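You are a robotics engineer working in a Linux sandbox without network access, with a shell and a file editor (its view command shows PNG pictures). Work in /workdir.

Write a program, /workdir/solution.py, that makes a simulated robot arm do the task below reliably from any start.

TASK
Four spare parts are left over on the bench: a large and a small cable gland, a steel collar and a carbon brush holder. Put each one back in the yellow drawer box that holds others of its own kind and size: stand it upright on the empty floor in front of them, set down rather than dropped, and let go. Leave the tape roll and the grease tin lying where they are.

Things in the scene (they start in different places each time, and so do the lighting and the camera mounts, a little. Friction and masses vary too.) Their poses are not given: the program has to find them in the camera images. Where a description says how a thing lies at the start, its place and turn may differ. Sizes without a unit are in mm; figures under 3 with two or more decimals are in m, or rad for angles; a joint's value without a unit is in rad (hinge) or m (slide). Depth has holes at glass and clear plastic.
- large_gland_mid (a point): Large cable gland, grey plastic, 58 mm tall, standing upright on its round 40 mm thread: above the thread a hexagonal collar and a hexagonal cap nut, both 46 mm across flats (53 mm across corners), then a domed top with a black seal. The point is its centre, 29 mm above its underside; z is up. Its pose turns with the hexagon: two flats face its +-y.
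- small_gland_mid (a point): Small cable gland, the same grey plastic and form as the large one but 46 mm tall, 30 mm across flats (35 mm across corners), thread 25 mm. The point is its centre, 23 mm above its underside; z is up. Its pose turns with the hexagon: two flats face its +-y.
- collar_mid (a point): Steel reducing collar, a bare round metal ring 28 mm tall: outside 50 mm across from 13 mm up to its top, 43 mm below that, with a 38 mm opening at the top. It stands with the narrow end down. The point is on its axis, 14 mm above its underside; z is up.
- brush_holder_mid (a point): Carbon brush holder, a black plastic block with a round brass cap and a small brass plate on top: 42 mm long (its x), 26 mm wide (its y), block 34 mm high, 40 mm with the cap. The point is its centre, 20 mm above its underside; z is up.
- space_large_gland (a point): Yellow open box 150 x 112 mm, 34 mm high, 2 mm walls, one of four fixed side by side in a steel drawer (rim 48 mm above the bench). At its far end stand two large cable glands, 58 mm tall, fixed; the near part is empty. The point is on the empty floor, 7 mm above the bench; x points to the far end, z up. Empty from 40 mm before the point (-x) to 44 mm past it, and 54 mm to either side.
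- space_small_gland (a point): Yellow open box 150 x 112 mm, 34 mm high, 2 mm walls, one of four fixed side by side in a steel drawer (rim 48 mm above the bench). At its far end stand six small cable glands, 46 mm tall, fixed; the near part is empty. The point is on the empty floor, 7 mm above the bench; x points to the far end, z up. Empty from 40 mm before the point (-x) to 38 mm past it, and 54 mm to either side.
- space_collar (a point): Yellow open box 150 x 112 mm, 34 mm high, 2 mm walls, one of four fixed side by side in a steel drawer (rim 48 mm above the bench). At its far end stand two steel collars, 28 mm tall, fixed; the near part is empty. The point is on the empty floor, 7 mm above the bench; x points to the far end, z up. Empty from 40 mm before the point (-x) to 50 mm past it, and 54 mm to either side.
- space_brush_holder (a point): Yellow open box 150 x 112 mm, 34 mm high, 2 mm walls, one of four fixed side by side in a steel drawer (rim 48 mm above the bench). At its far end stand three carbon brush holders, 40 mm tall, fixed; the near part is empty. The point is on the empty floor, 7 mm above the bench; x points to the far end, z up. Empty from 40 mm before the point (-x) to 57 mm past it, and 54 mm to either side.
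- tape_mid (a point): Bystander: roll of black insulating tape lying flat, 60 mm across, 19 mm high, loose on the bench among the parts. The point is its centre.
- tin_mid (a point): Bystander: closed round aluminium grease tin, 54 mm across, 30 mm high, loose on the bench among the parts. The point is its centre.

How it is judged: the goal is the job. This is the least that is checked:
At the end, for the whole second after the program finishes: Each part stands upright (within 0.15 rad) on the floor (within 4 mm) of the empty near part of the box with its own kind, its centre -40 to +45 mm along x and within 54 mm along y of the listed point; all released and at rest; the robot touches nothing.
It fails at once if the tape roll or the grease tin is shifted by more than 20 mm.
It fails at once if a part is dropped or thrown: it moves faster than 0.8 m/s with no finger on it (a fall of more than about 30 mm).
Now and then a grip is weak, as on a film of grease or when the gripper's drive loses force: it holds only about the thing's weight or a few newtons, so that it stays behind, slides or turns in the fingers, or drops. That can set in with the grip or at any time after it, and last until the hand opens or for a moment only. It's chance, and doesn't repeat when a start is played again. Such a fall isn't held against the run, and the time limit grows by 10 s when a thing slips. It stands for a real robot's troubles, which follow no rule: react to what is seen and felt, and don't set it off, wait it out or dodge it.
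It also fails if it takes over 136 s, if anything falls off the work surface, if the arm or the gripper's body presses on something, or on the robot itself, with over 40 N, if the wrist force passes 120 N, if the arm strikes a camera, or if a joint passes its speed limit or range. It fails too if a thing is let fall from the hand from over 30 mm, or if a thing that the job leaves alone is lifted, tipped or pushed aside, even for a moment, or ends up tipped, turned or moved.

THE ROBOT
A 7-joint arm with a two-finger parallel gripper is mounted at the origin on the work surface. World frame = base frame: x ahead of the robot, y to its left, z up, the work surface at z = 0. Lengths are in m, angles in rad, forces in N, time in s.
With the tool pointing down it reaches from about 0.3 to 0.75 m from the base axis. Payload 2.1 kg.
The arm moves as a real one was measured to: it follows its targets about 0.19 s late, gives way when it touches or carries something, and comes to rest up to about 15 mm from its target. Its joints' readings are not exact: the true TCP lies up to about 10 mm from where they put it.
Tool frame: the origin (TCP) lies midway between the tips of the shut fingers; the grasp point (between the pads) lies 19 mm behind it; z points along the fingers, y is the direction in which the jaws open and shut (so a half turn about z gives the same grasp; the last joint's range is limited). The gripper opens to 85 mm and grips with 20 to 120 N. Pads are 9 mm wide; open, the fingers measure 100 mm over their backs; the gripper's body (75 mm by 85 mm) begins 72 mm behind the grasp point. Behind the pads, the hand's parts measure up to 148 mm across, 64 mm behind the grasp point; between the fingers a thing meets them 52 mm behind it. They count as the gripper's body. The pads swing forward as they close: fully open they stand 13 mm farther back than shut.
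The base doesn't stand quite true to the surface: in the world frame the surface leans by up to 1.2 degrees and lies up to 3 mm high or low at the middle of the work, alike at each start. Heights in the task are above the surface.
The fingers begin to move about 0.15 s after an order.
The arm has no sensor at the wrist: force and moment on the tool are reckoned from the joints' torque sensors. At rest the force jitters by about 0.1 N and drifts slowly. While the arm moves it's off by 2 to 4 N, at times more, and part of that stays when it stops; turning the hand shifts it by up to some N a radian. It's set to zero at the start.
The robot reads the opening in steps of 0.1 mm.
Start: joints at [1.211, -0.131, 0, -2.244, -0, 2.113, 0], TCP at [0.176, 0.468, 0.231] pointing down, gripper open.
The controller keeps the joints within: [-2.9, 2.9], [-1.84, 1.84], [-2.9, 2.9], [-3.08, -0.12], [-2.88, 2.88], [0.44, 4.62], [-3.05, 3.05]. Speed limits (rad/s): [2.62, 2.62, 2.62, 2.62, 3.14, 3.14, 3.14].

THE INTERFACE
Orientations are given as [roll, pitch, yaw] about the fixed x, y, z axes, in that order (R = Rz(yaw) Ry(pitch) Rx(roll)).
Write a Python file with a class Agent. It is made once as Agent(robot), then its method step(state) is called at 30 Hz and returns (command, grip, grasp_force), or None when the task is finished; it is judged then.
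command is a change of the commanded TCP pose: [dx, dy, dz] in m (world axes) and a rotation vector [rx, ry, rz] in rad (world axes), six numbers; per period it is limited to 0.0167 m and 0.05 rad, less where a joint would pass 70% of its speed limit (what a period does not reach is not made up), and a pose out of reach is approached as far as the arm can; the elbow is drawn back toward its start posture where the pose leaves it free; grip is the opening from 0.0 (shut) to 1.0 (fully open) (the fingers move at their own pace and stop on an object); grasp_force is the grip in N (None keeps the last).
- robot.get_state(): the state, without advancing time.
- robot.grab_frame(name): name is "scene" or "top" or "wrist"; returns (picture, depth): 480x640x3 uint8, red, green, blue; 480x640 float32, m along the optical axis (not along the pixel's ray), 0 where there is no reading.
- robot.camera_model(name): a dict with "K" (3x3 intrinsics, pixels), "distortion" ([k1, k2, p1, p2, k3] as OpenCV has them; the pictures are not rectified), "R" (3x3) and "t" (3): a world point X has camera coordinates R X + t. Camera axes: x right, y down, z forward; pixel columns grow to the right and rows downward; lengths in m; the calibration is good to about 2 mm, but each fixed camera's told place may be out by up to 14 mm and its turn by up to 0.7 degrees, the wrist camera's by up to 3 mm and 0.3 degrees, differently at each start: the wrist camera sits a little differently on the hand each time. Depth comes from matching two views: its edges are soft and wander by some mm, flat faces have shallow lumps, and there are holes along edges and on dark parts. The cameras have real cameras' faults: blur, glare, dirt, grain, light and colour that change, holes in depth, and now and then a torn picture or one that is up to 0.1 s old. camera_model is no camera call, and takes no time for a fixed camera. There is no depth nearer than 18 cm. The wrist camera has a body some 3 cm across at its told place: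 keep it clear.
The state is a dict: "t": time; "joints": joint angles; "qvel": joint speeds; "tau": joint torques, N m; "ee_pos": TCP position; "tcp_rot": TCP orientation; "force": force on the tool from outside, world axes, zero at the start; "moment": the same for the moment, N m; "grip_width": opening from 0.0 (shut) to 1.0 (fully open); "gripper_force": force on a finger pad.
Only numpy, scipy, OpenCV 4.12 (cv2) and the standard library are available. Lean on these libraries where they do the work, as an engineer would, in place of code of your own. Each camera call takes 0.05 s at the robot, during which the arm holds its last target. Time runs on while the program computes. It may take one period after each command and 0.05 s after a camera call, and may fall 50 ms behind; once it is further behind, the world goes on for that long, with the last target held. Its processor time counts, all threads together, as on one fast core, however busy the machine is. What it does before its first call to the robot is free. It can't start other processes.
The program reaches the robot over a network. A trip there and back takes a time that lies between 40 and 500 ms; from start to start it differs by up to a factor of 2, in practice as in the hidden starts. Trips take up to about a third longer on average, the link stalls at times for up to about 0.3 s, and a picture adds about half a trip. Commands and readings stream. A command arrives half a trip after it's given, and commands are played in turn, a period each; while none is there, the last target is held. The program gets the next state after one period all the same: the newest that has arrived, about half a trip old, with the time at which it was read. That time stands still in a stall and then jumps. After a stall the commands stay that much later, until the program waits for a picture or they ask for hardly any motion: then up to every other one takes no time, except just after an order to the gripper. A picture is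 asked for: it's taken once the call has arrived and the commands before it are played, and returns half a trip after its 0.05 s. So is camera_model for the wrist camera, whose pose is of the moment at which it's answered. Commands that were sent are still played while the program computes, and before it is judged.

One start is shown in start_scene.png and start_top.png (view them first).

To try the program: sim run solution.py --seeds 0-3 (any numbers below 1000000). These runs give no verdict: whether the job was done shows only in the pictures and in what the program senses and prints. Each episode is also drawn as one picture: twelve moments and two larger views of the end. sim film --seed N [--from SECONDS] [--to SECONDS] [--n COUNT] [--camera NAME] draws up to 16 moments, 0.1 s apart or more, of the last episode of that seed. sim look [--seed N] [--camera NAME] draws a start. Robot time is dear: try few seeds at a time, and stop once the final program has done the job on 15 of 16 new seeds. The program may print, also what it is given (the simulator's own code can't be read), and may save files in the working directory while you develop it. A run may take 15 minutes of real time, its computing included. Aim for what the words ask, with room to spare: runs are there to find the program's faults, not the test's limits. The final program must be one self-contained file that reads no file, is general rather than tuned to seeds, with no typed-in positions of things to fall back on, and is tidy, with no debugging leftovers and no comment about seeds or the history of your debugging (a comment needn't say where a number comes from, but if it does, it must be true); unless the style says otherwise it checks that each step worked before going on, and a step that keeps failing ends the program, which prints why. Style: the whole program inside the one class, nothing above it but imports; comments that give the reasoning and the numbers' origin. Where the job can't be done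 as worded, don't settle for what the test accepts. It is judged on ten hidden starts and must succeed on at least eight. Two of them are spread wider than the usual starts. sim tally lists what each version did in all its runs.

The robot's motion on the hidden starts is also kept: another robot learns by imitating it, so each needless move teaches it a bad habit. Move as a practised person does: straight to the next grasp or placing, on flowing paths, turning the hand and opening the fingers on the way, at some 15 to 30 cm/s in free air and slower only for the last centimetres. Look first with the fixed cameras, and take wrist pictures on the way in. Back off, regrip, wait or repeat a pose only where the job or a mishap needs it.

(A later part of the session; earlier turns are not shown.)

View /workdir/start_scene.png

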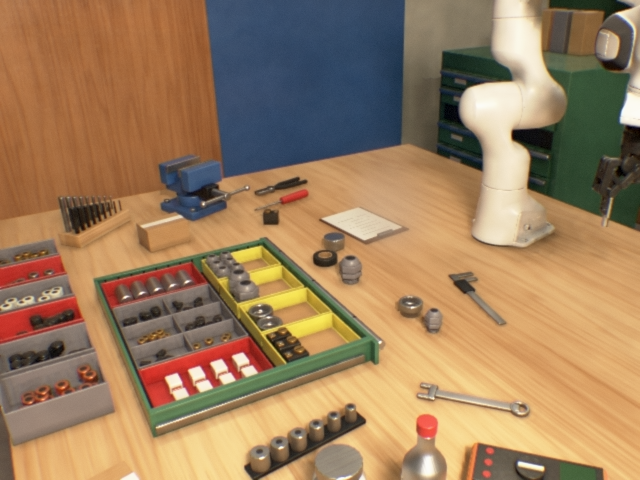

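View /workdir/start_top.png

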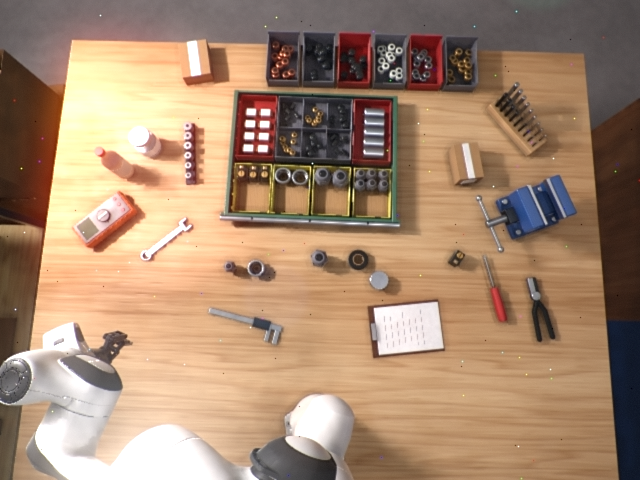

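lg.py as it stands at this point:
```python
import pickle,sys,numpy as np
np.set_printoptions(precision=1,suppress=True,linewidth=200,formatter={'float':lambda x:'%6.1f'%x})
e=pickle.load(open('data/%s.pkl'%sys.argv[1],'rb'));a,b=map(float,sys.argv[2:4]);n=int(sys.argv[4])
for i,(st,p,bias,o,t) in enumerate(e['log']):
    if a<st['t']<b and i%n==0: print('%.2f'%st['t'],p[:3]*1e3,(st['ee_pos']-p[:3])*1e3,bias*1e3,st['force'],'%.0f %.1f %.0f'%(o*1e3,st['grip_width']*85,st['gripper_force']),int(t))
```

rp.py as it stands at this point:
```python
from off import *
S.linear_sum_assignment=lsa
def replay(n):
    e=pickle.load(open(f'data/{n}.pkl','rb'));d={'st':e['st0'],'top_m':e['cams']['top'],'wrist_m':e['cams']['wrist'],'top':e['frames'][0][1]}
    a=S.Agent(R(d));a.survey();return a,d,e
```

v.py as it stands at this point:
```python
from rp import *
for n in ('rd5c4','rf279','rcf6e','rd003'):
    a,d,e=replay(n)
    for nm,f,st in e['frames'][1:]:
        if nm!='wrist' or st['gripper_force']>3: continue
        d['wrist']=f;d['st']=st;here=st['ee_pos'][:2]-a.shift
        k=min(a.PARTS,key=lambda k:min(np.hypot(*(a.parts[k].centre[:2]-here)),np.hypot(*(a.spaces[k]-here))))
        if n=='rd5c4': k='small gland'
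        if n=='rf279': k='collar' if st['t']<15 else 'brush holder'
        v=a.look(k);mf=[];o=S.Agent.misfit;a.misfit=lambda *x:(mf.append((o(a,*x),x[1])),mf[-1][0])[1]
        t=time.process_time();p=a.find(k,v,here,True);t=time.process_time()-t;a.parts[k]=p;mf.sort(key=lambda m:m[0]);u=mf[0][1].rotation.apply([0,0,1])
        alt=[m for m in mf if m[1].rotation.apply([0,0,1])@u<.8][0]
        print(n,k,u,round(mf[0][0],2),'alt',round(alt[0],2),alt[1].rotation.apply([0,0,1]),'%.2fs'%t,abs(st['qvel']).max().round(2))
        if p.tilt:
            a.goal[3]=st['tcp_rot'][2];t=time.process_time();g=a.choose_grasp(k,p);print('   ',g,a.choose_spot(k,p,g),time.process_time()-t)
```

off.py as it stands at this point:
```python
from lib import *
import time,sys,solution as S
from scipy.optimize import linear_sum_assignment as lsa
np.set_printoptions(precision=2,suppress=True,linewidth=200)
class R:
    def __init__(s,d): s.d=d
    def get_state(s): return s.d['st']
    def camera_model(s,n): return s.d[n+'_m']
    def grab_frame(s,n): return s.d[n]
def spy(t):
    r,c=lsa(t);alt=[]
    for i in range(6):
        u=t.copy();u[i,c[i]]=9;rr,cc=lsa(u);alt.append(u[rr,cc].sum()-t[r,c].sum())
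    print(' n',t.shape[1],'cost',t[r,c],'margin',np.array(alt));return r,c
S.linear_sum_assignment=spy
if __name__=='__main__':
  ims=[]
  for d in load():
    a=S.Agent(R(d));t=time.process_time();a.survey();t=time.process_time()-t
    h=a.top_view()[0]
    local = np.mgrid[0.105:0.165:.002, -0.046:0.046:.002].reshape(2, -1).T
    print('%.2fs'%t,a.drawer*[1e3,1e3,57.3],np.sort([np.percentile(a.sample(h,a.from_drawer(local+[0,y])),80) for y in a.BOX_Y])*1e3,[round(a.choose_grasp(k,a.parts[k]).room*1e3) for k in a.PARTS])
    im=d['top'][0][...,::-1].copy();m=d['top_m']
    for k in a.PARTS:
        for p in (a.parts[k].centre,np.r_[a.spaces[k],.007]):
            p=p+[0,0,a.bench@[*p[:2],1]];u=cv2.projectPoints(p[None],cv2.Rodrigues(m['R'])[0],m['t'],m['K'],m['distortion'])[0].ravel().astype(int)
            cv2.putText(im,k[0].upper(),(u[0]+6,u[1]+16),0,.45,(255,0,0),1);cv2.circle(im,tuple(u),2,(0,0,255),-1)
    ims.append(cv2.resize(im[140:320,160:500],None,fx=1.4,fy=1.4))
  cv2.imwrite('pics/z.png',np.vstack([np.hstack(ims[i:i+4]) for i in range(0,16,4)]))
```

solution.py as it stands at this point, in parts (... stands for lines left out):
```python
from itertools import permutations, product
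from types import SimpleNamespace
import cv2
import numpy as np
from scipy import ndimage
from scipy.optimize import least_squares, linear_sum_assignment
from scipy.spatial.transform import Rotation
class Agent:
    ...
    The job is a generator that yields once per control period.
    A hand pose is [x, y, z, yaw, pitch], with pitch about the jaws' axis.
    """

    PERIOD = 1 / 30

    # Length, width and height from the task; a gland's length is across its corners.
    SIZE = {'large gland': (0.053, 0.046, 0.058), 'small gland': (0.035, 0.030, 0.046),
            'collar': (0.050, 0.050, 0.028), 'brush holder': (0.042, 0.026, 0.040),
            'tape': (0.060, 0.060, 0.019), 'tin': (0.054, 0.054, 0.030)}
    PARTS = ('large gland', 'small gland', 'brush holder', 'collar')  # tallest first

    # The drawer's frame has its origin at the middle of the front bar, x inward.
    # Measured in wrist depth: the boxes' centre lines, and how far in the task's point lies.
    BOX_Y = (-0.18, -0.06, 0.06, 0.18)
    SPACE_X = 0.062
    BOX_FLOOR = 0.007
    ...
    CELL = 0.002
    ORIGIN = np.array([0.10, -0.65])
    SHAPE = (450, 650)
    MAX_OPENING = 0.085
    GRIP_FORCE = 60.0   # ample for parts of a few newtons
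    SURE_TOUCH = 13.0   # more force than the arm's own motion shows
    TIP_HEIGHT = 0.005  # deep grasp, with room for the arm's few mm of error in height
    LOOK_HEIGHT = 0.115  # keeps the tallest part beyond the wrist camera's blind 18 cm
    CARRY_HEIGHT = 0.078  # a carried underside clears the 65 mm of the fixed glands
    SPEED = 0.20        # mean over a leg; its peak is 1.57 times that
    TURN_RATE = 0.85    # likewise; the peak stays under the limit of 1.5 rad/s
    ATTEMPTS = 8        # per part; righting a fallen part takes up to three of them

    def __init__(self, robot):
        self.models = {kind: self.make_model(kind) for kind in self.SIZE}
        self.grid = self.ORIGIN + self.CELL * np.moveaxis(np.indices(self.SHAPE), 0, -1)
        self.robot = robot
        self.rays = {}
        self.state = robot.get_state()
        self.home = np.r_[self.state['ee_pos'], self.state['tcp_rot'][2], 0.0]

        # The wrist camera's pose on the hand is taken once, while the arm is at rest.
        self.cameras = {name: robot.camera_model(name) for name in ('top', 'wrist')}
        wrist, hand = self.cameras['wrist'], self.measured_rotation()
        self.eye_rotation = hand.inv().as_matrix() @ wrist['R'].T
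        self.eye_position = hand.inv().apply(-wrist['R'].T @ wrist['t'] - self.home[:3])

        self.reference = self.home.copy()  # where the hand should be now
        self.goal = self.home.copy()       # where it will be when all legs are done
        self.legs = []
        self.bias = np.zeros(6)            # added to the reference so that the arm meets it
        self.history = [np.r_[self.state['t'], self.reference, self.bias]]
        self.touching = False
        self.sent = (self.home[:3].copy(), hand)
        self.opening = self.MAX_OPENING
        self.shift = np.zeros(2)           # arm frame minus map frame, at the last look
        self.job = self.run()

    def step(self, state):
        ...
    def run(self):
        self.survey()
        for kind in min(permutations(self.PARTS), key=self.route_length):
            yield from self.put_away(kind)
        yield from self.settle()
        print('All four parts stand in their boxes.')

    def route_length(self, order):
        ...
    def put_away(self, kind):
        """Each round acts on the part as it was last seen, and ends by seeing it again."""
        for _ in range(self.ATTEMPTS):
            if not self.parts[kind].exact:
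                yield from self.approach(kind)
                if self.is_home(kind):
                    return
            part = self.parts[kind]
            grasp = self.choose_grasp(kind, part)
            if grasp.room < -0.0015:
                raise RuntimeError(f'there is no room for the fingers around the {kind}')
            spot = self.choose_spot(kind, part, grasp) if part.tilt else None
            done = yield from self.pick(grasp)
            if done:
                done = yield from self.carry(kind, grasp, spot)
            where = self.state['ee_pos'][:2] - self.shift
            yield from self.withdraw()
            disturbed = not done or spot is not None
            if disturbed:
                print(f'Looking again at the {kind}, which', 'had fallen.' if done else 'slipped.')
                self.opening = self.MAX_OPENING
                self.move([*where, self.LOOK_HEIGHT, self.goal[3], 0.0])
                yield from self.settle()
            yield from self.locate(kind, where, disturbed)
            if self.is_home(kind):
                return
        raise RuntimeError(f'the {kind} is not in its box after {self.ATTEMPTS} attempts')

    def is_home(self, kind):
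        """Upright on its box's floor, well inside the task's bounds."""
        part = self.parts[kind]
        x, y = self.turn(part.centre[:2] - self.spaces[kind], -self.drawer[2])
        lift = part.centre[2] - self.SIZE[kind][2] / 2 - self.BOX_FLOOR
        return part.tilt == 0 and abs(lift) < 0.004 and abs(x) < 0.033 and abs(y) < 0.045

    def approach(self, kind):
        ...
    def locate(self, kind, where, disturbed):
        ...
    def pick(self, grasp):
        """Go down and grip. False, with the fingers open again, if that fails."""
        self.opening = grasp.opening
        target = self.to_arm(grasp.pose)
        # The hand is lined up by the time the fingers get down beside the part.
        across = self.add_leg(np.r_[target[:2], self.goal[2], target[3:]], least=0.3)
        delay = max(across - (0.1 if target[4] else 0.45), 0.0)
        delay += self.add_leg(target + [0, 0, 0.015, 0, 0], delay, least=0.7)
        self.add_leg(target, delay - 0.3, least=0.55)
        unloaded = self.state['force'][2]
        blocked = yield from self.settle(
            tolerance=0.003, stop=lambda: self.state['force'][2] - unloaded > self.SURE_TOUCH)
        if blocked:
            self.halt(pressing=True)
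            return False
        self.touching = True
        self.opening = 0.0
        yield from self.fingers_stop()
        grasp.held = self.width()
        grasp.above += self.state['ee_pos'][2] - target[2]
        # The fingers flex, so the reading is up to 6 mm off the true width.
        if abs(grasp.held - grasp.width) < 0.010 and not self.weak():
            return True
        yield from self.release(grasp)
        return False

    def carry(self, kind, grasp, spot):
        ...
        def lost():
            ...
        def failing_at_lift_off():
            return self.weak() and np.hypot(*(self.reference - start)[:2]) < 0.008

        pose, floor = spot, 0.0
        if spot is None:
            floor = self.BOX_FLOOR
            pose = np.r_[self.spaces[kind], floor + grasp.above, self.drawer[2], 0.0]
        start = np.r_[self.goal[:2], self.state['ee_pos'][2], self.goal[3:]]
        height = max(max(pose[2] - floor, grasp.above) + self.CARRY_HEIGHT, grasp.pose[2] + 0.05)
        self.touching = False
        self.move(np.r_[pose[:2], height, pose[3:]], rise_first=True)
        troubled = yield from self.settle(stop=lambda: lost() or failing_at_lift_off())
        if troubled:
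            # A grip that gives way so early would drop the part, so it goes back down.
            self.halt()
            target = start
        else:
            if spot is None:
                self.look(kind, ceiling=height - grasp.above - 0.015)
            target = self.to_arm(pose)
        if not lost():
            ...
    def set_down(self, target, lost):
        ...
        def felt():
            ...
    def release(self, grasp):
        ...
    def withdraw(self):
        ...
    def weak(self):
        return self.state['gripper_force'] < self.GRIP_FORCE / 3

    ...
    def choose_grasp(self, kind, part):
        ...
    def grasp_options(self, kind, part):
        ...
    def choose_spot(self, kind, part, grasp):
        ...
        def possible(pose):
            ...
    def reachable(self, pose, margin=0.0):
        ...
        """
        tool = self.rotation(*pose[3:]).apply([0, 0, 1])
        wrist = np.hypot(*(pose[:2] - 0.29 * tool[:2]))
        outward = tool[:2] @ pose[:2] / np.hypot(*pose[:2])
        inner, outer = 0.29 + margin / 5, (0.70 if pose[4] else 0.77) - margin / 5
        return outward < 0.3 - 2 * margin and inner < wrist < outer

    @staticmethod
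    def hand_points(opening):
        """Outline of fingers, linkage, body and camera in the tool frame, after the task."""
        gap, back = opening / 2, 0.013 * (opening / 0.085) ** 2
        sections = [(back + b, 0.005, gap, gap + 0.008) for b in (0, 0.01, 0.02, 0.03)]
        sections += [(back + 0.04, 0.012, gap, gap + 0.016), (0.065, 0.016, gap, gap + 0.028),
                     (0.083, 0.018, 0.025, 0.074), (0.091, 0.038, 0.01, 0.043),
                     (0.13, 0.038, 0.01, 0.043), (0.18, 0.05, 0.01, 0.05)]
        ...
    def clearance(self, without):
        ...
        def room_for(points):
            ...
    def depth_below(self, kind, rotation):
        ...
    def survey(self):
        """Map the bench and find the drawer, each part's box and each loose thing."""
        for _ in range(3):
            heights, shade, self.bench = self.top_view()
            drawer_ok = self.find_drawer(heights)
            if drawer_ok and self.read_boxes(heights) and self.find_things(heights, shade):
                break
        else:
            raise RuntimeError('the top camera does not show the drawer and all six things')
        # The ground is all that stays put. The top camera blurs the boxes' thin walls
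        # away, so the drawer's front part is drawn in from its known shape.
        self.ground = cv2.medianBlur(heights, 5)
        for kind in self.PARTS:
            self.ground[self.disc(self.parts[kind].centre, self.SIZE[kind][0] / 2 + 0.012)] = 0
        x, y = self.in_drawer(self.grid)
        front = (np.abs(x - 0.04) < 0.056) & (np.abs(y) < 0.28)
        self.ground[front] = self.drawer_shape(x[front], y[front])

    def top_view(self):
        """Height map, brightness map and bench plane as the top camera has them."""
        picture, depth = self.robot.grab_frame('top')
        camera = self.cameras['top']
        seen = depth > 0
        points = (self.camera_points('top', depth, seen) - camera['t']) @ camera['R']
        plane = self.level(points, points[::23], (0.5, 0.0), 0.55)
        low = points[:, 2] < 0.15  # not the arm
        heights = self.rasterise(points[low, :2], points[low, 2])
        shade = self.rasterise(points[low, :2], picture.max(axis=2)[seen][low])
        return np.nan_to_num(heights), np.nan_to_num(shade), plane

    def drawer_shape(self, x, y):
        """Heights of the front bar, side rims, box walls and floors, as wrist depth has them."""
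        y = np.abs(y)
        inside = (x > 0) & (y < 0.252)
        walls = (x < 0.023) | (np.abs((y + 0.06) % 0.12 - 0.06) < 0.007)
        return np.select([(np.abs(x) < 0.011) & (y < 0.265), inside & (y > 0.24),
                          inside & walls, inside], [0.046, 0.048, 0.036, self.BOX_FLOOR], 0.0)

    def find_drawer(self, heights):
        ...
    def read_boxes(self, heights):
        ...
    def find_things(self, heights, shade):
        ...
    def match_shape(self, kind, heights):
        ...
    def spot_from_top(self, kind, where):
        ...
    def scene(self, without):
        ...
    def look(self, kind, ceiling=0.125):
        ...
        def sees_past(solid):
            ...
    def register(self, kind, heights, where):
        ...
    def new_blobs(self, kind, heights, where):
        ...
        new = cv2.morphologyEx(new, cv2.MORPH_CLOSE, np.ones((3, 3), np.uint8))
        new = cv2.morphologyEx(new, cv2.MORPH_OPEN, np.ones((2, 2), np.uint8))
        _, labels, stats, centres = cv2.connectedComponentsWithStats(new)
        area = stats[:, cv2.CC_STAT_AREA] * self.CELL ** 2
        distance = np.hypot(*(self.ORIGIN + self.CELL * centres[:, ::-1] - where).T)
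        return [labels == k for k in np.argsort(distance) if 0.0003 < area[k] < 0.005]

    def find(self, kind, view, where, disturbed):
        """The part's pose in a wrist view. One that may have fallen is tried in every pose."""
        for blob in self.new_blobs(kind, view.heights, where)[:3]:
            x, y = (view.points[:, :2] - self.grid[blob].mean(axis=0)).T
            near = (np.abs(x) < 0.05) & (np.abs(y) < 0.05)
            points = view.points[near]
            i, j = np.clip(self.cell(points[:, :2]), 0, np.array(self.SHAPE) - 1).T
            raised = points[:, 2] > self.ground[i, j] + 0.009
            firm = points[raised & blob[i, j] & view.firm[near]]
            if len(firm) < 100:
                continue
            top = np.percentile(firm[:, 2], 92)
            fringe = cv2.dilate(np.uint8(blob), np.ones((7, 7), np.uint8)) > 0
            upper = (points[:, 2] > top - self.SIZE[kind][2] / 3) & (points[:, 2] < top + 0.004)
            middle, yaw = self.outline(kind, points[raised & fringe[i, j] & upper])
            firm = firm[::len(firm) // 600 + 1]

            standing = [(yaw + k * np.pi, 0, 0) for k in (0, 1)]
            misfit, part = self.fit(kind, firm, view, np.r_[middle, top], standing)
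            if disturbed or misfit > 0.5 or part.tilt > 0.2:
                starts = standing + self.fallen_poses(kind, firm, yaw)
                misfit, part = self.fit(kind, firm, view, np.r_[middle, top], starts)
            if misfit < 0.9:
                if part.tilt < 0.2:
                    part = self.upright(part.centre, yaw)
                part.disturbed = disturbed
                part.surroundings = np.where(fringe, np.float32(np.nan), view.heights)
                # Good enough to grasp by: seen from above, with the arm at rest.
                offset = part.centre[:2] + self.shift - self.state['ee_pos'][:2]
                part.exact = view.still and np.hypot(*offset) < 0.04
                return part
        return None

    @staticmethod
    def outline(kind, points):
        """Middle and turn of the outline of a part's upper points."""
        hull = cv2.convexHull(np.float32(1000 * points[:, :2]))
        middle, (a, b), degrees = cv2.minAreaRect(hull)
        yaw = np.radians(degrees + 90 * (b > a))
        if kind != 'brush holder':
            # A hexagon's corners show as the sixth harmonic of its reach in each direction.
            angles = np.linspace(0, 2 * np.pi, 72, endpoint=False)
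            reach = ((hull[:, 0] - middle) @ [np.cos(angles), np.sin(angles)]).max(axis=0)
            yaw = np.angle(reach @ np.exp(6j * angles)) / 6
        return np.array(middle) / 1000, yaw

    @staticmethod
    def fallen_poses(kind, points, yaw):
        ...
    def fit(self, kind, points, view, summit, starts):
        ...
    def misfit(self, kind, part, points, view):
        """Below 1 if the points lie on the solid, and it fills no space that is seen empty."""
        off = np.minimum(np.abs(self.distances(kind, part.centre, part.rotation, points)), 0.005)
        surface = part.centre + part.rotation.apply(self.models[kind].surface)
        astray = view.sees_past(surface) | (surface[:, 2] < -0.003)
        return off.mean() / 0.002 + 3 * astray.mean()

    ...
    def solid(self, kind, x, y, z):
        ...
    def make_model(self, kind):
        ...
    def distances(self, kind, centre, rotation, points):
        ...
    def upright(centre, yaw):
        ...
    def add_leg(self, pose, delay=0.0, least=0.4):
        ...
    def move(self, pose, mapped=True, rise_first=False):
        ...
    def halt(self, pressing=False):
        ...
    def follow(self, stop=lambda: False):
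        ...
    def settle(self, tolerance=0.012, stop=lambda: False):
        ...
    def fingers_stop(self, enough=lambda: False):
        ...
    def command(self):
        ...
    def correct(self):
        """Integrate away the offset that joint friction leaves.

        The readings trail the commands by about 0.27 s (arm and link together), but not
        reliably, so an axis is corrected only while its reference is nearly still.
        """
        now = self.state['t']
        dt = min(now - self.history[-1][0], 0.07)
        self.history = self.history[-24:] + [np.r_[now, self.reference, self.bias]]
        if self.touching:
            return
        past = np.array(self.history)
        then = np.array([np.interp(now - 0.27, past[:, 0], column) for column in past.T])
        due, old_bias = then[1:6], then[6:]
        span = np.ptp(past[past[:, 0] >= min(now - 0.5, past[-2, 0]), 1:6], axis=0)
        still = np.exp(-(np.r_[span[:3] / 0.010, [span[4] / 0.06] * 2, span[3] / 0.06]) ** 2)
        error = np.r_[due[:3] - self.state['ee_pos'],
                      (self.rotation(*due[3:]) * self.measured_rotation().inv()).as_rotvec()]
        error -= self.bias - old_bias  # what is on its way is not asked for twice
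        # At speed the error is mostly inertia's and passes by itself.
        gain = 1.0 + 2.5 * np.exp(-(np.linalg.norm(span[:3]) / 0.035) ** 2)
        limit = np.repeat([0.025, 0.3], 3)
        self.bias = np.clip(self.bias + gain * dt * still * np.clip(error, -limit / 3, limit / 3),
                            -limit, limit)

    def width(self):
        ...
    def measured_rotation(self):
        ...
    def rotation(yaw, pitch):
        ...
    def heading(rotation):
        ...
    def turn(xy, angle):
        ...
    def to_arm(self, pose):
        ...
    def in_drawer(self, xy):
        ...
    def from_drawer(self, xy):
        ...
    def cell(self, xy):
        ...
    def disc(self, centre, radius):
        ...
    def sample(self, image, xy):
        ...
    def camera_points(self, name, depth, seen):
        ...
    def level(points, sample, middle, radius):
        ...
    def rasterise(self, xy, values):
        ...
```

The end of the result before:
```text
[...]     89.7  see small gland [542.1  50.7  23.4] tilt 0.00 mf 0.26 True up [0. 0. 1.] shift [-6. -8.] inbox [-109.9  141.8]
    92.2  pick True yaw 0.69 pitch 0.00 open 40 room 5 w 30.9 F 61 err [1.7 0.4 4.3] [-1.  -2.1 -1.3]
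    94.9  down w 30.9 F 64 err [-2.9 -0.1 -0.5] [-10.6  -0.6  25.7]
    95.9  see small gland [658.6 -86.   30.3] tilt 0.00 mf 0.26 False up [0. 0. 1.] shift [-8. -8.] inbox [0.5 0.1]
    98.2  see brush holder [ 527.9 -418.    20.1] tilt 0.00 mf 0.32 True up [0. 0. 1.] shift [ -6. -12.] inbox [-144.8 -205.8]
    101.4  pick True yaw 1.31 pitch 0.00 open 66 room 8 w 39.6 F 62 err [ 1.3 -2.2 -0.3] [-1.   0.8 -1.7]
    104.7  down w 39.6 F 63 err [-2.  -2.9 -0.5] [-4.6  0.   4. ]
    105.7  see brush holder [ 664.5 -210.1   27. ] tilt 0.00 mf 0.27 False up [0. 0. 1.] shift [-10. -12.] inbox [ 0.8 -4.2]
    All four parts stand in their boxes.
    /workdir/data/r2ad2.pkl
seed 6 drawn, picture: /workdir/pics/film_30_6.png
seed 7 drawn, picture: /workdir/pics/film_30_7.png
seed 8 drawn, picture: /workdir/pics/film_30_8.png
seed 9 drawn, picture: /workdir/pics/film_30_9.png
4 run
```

```bash
cd /workdir; rm data/r2ad2.pkl; python3 lg.py rda5b 11.6 14.6 5; python3 - <<'E'
import pickle,glob,numpy as np
for f in glob.glob('data/r*.pkl'):
    L=pickle.load(open(f,'rb'))['log'];t0=None;out=[]
    for i,(st,p,b,o,t) in enumerate(L):
        if o==0 and st['gripper_force']>45 and t0 is None: t0=st['t'];seq=[]
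        if t0 is not None:
            if o>0:
                s=np.array(seq);k=s[:,1]<45
                if k.any(): out.append('grip@%.1f low from +%.2f for %.2f min %.0f'%(t0,s[k,0][0],k.sum()/30,s[k,1].min()))
                t0=None
            else: seq.append((st['t']-t0,st['gripper_force']))
    print(f,out)
E
sim film --seed 9 --from 4.8 --to 7.4 --n 12 --camera wrist
```

```text
11.67 [ 506.4  153.4   92.0] [  14.4   24.2  -37.4] [   4.1    5.0   -0.4   15.2   -3.7  -13.9] [  -1.5   -3.4   -1.3] 0 42.8 63 0
11.83 [ 503.0  136.4   92.0] [  17.7   41.3  -27.0] [   2.7    5.0   -0.4   14.0    0.4  -13.9] [  -1.6   -2.6   -3.1] 0 42.8 63 0
11.93 [ 499.4  118.9   92.0] [  19.8   58.2  -22.3] [   1.7    5.0    0.7   13.3    2.2  -13.9] [  -1.5   -3.5   -2.4] 0 42.8 63 0
12.17 [ 496.4  104.0   92.0] [  23.1   62.2   -7.2] [   0.6    5.0    2.9   11.4    5.1  -13.9] [  -0.7   -1.9   -0.4] 0 42.8 63 0
12.33 [ 494.5   94.5   92.0] [  21.3   54.4   -6.6] [  -0.3    5.0    3.8    9.8    6.9  -13.9] [  -0.7    0.2    0.0] 0 42.8 63 0
12.50 [ 494.0   92.0   92.0] [  16.4   37.7   -7.5] [  -2.5    5.0    5.8    8.6    7.0  -13.9] [  -1.4   -0.8   -0.1] 0 42.8 63 0
12.67 [ 494.0   92.0   92.0] [  12.2   20.9   -5.9] [  -6.0    4.6    7.6    7.5    6.1  -13.9] [   0.7   -1.2   -0.3] 0 42.8 63 0
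12.83 [ 494.0   92.0   92.0] [   8.8    9.4   -3.7] [  -8.7    1.5    8.7    6.0    5.4    5.4] [   0.3   -0.4   -0.6] 0 42.8 63 0
13.00 [ 494.0   92.0   92.0] [   5.8    4.9   -2.0] [ -10.3    0.2    9.2    4.5    4.8   27.2] [   0.6   -1.2   -1.0] 0 42.8 63 0
13.17 [ 494.0   92.0   81.1] [   2.5    5.8   10.6] [ -11.0   -1.3    9.3    2.8    4.5   31.5] [   1.3   -1.5    0.6] 0 42.8 63 0
13.33 [ 494.0   92.0   54.9] [  -1.0    5.5   38.3] [ -10.8   -2.7    9.3    1.5    4.4   37.8] [  -0.6   -1.6   -1.2] 0 42.8 63 0
13.50 [ 494.0   92.0   27.2] [  -3.6    3.9   66.9] [ -10.3   -3.2    9.3    0.6    4.2   36.7] [   1.1   -1.4    0.7] 0 42.8 63 0
13.67 [ 494.0   92.0   13.7] [  -8.0    2.3   77.8] [  -9.4   -3.6    9.3   -0.1    3.6   35.0] [   0.5   -1.2   -0.1] 0 42.8 63 0
13.83 [ 494.0   92.0    7.8] [ -13.3    0.1   71.0] [  -7.7   -3.7    9.3   -0.7    1.4   32.0] [  -0.2   -1.2    2.0] 0 42.8 63 0
14.00 [ 494.0   92.0    1.6] [ -15.5   -1.3   50.8] [  -4.9   -3.4    9.3   -1.3   -1.5   26.8] [  -0.4   -1.6    0.5] 0 42.8 63 0
14.17 [ 494.0   92.0   -3.8] [ -17.1   -2.1   31.1] [  -1.0   -2.8    9.2   -1.3   -6.9   20.9] [  -1.1   -2.5    0.5] 0 42.8 63 0
14.33 [ 494.0   92.0   -7.5] [ -17.6   -2.5   23.5] [   3.2   -2.1    8.9   -0.9  -12.9   15.4] [   0.5   -2.3    0.8] 0 42.8 63 0
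14.50 [ 494.0   92.0   13.5] [ -14.6   -2.1    1.2] [   4.0   -1.9    8.8   -0.9  -13.9   14.2] [  -1.4   -2.1    0.6] 62 42.8 63 1
data/r3a07.pkl []
data/r4b76.pkl ['grip@25.9 low from +0.27 for 0.23 min 21']
data/rf279.pkl ['grip@4.0 low from +1.47 for 0.53 min 0', 'grip@18.9 low from +1.90 for 0.30 min 0']
data/rd003.pkl []
data/rcf6e.pkl ['grip@21.7 low from +0.23 for 3.00 min 16']
data/rda5b.pkl ['grip@4.8 low from +0.93 for 0.53 min 0', 'grip@39.7 low from +1.60 for 0.50 min 0', 'grip@76.5 low from +1.47 for 0.40 min 0']
data/r3ea5.pkl ['grip@20.5 low from +2.60 for 0.13 min 2']
data/rd5c4.pkl ['grip@4.7 low from +0.93 for 0.53 min 0']
data/r01c8.pkl ['grip@4.0 low from +0.23 for 1.80 min 0', 'grip@19.0 low from +1.90 for 0.30 min 0', 'grip@50.6 low from +0.23 for 1.37 min 0']
data/rfb8f.pkl ['grip@21.4 low from +0.27 for 0.83 min 0']
data/r2d68.pkl ['grip@5.8 low from +1.17 for 0.57 min 0', 'grip@34.8 low from +1.73 for 0.40 min 0', 'grip@67.2 low from +1.67 for 0.57 min 0']
picture: /workdir/pics/part_0_9.png
```

```bash
cd /workdir; cat > v.py <<'E'
from rp import *
ims=[]
for n,ts in (('r2d68',{8.2:'large gland',70.4:'small gland'}),('r01c8',{22.1:'brush holder'}),('rda5b',{42.7:'brush holder'})):
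    a,d,e=replay(n)
    for nm,f,st in e['frames'][1:]:
        for t,k in ts.items():
            if abs(st['t']-t)<.1:
                d['wrist']=f;d['st']=st;v=a.look(k);B=a.new_blobs(k,v.heights,st['ee_pos'][:2]);print([b.sum()*4 for b in B])
                o=dv(v.heights,-.005,.06);g=dv(a.scene(k),-.005,.06)
                for b in B: cv2.drawContours(o,cv2.findContours(b.astype('u1'),0,2)[0],-1,(255,255,255))
                i,j=a.cell(st['ee_pos'][:2]);ims.append(cv2.resize(np.hstack([x[i-60:i+60,j-110:j+110] for x in (o,g)]),None,fx=3.5,fy=3.5,interpolation=0))
cv2.imwrite('pics/z.png',np.vstack(ims))
E
python3 v.py
```

View /workdir/pics/z.png

View /workdir/pics/part_0_9.png

```text
[np.int64(2456), np.int64(844), np.int64(316), np.int64(1432), np.int64(664), np.int64(1500), np.int64(692)]
[np.int64(1268), np.int64(1236), np.int64(1416), np.int64(1168), np.int64(1584), np.int64(320)]
[np.int64(1672), np.int64(556), np.int64(1324), np.int64(4884), np.int64(1476), np.int64(2016), np.int64(356), np.int64(700), np.int64(1012), np.int64(340)]
[np.int64(1584), np.int64(712), np.int64(932), np.int64(3656)]
```

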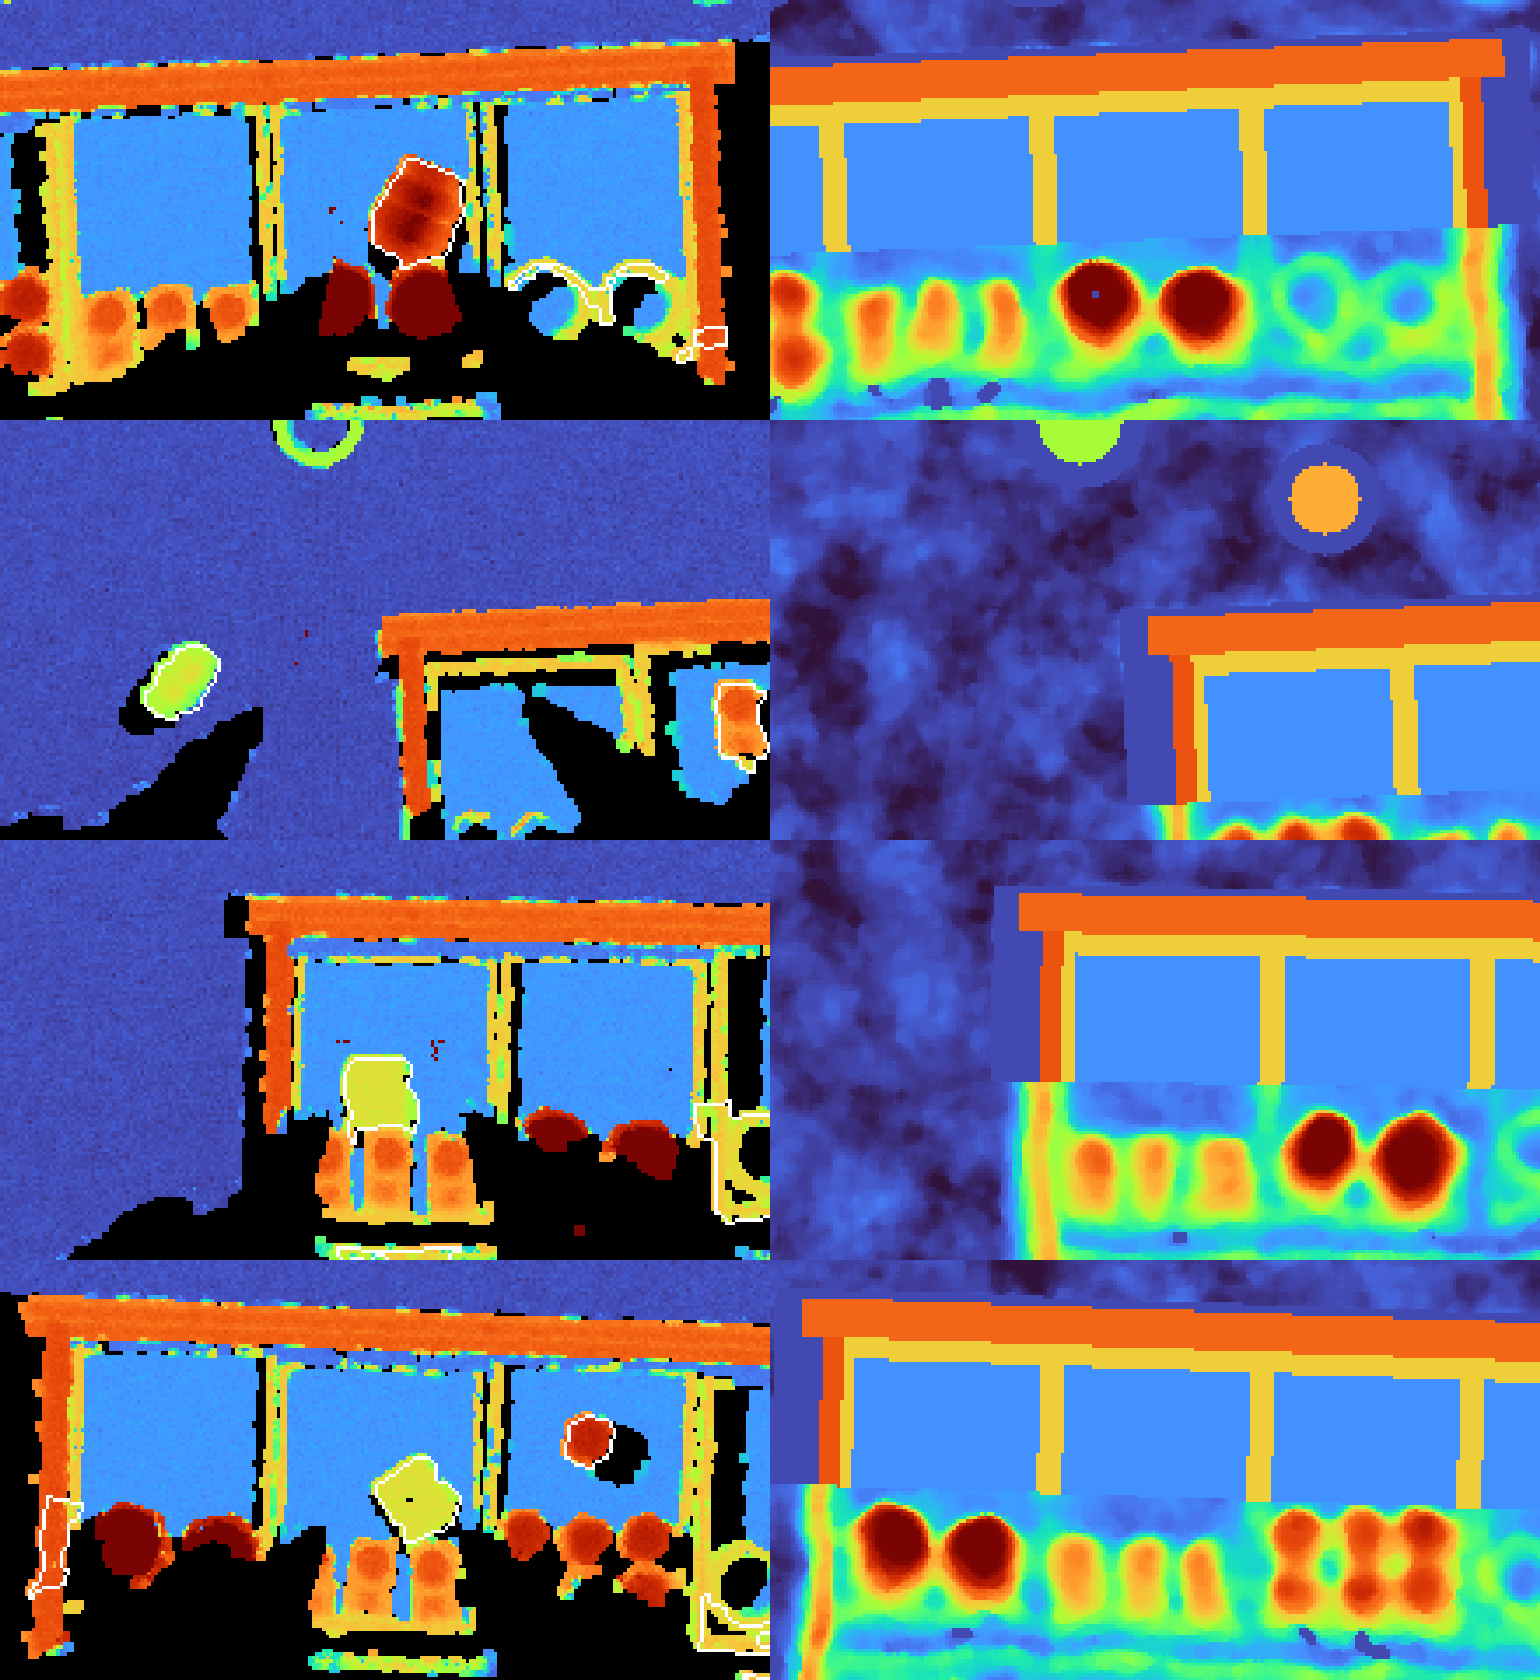

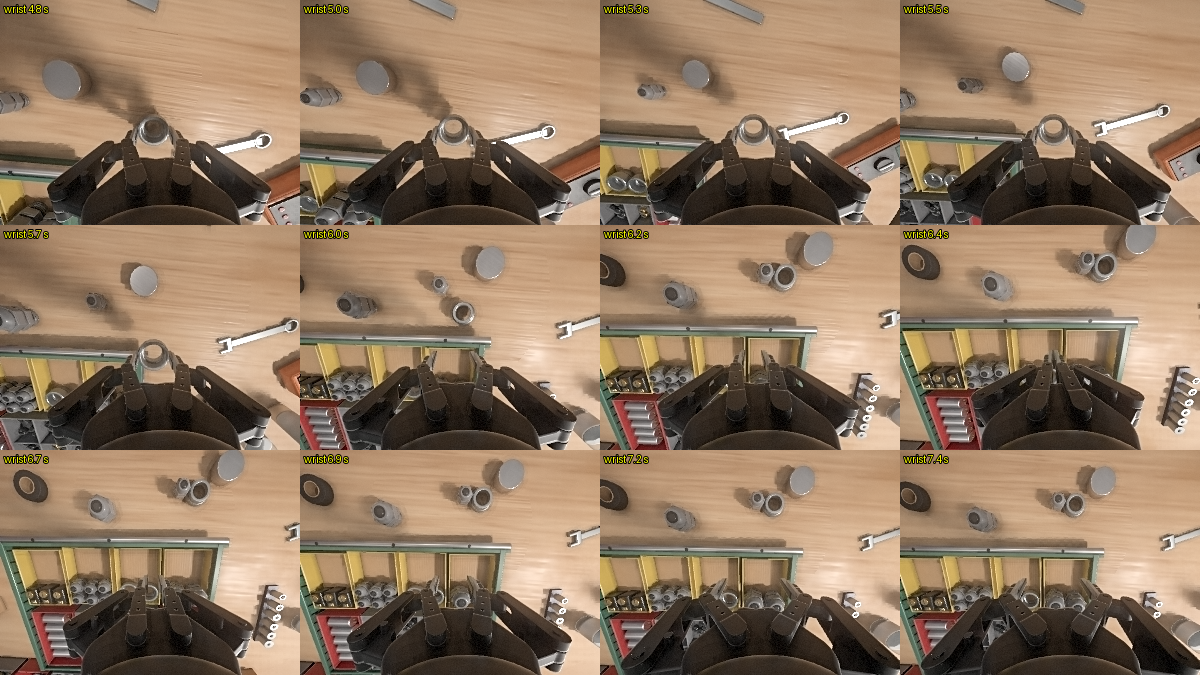

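```bash
cd /workdir; cat > p1.py <<'E'
exec(open('p.py').read())
between("        # The ground is all that stays put","    def top_view",'''        # The ground is all that stays put. The top camera blurs thin walls and rings away,
        # so the drawer's front is drawn in from its known shape, and whatever stands
        # behind that counts as at least wall high.
        self.ground = cv2.medianBlur(heights, 5)
        for kind in self.PARTS:
            self.ground[self.disc(self.parts[kind].centre, self.SIZE[kind][0] / 2 + 0.012)] = 0
        x, y = self.in_drawer(self.grid)
        shape = np.float32(self.drawer_shape(x, y))
        front = (np.abs(x - 0.04) < 0.056) & (np.abs(y) < 0.28)
        rear = (x >= 0.096) & (x < 0.38) & (np.abs(y) < 0.252)
        self.ground[front] = shape[front]
        self.ground[rear] = np.max([self.ground, shape, 0.036 * (self.ground > 0.018)], 0)[rear]

''')
rep("(np.abs((y + 0.06) % 0.12 - 0.06) < 0.007)","(np.abs((y + 0.06) % 0.12 - 0.06) < 0.007) & (x < 0.17)")
between("    def find(self","    @staticmethod\n    def outline",'''    def find(self, kind, view, where, disturbed):
        """The part in a wrist view: the nearest new thing that fits it well, else the best."""
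        best, limit = None, 0.8
        for blob in self.new_blobs(kind, view.heights, where)[:4]:
            misfit, part = self.measure(kind, view, blob, disturbed)
            if misfit < limit:
                best, limit = part, misfit
            if misfit < self.GOOD_FIT:
                break
        return best

    def measure(self, kind, view, blob, disturbed):
        """Misfit and pose of a blob taken as the part; if it may have fallen, in any pose."""
        x, y = (view.points[:, :2] - self.grid[blob].mean(axis=0)).T
        near = (np.abs(x) < 0.05) & (np.abs(y) < 0.05)
        points = view.points[near]
        i, j = np.clip(self.cell(points[:, :2]), 0, np.array(self.SHAPE) - 1).T
        raised = points[:, 2] > self.ground[i, j] + 0.009
        firm = points[raised & blob[i, j] & view.firm[near]]
        if len(firm) < 100:
            return np.inf, None
        top = np.percentile(firm[:, 2], 92)
        fringe = cv2.dilate(np.uint8(blob), np.ones((7, 7), np.uint8)) > 0
        upper = (points[:, 2] > top - self.SIZE[kind][2] / 3) & (points[:, 2] < top + 0.004)
        middle, yaw = self.outline(kind, points[raised & fringe[i, j] & upper])
        firm = firm[::len(firm) // 600 + 1]

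        standing = [(yaw, 0, 0), (yaw + np.pi, 0, 0)]
        misfit, part = self.fit(kind, firm, view, np.r_[middle, top], standing)
        if disturbed or misfit > self.GOOD_FIT or part.tilt > 0.2:
            starts = standing + self.fallen_poses(kind, firm, yaw)
            misfit, part = self.fit(kind, firm, view, np.r_[middle, top], starts)
        if part.tilt < 0.2:
            part = self.upright(part.centre, yaw)
        part.disturbed = disturbed
        part.surroundings = np.where(fringe, np.float32(np.nan), view.heights)
        # Good enough to grasp by: seen from above, with the arm at rest.
        offset = part.centre[:2] + self.shift - self.state['ee_pos'][:2]
        part.exact = view.still and np.hypot(*offset) < 0.04
        return misfit, part

''')
rep("    ATTEMPTS =","    GOOD_FIT = 0.45     # a clear view of the right part scores 0.2 to 0.35\n    ATTEMPTS =")
rep('"""Below 1 if the points lie on the solid, and it fills no space that is seen empty."""','"""Small if the points lie on the solid, and it fills no space that is seen empty."""')
rep("< self.GRIP_FORCE / 3","< 0.6 * self.GRIP_FORCE")
rep('''        for kind in min(permutations(self.PARTS), key=self.route_length):
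            yield from self.put_away(kind)
''','''        self.to_do = list(min(permutations(self.PARTS), key=self.route_length))
        while self.to_do:
            yield from self.put_away(self.to_do[0])
            self.to_do.pop(0)
''')
rep('''            yield from self.locate(kind, where, disturbed)
            if self.is_home(kind):
                return
''','''            yield from self.locate(kind, where, disturbed)
            if not done:
                self.doubt_neighbours(where, self.parts[kind].centre[:2])
            if self.is_home(kind):
                return
''')
rep('''    def is_home(''','''    def doubt_neighbours(self, *places):
        """Parts already put away are looked at again if a falling one may have hit them."""
        for kind, part in self.parts.items():
            if kind not in self.to_do and np.hypot(*(places - part.centre[:2]).T).min() < 0.09:
                part.exact = False
                self.to_do.insert(1, kind)

    def is_home(''')
rep("            grasp.above += self.state['ee_pos'][2] - target[2]\n".replace("            ","        "),"        grasp.too_high = self.state['ee_pos'][2] - target[2]\n")
rep("            target = self.to_arm(pose)\n","            target = self.to_arm(pose) + [0, 0, grasp.too_high, 0, 0]\n")
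between("        self.history = self.history[-24:]","        limit = np.repeat",'''        position = self.state['ee_pos']
        self.history = self.history[-24:] + [np.r_[now, self.reference, self.bias, position]]
        if self.touching:
            return
        past = np.array(self.history)
        then = np.array([np.interp(now - 0.27, past[:, 0], column) for column in past.T])
        due, old_bias, old_position = then[1:6], then[6:12], then[12:]
        span = np.ptp(past[past[:, 0] >= min(now - 0.5, past[-2, 0]), 1:6], axis=0)
        still = np.exp(-(np.r_[span[:3] / 0.010, [span[4] / 0.06] * 2, span[3] / 0.06]) ** 2)
        error = np.r_[due[:3] - position,
                      (self.rotation(*due[3:]) * self.measured_rotation().inv()).as_rotvec()]
        error -= self.bias - old_bias  # what is on its way is not asked for twice
        # At speed the error is mostly inertia's and passes by itself, so the gain is low
        # on the way down and nil while the hand travels.
        gain = 1.0 + 2.5 * np.exp(-(np.linalg.norm(span[:3]) / 0.035) ** 2)
        gain *= np.exp(-(np.hypot(*(position - old_position)[:2]) / 0.02) ** 2)
''')
rep("np.r_[self.state['t'], self.reference, self.bias]]","np.r_[self.state['t'], self.reference, self.bias, self.home[:3]]]")
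open('solution.py','w').write(s)
s=open('wrap.txt').read()
rep("s.a.frames.append((n,f,s.r.get_state()))","s.a.frames.append((n,(f[0] if n=='top' else None,f[1]),s.r.get_state())) if len(s.a.frames)<36 else 0")
rep("""    def fit(s,*a):
        r=super().fit(*a);s.mf=r[0];return r""","""    def measure(s,*a):
        r=super().measure(*a);s.mf.append(round(float(r[0]),2));return r""")
rep("s.mf=-1","s.mf=[]");rep("mf %.2f'","mf %s'")
open('wrap.txt','w').write(s)
E
python3 p1.py; cat > v.py <<'E'
from rp import *
import off
T=[]
def spy2(t):
    r,c=lsa(t);alt=[]
    for i in range(6):
        u=t.copy();u[i,c[i]]=9;rr,cc=lsa(u);alt.append(u[rr,cc].sum()-t[r,c].sum())
    T.append(alt);return r,c
S.linear_sum_assignment=spy2
for d in load():
    a=S.Agent(R(d));h,s,_=a.top_view();d['top']=d['top2'];h2,s2,_=a.top_view();a.find_drawer(h)
    T.clear();a.find_things(h,s);a.find_things(h2,s2);a.find_things((h+h2)/2,s)
    circle=a.turn(np.array([.022,0]),np.linspace(0,6.28,24));p=a.parts['collar'].centre[:2]
    print(np.array(T)[:,1],np.array(T)[:,2],np.median(a.sample(s,p+circle))/np.median(a.sample(s,p+2*circle)))
E
python3 v.py
```

```text
[0.42 0.44 0.37] [0.4  0.29 0.49] 0.8444787607740131
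[0.38 0.45 0.41] [0.16 0.38 0.31] 0.6979371495785001
[0.54 0.34 0.38] [0.3  0.39 0.4 ] 0.8456953006885415
[0.53 0.47 0.42] [0.39 0.48 0.44] 0.8294102249040153
[0.44 0.61 0.55] [0.37 0.32 0.43] 1.1801582053706878
[0.32 0.53 0.4 ] [0.4  0.32 0.41] 0.8107732359873048
[0.57 0.65 0.63] [0.24 0.33 0.29] 0.7808060913026658
[0.57 0.46 0.51] [0.45 0.59 0.52] 0.8143531170575722
[0.49 0.5  0.5 ] [0.49 0.42 0.47] 0.7466909645332689
[0.51 0.48 0.43] [0.4  0.38 0.28] 0.9988993653505548
[0.51 0.45 0.46] [0.44 0.44 0.44] 0.7554035421297904
[0.3  0.41 0.34] [0.64 0.45 0.62] 0.9958502703533184
[0.49 0.56 0.47] [0.49 0.49 0.54] 1.0397979457533333
[0.65 0.49 0.4 ] [0.46 0.42 0.45] 0.6522321281901435
[0.51 0.49 0.52] [0.25 0.32 0.31] 0.6881917515166515
[0.49 0.45 0.45] [0.33 0.37 0.38] 0.7924242011715285
```

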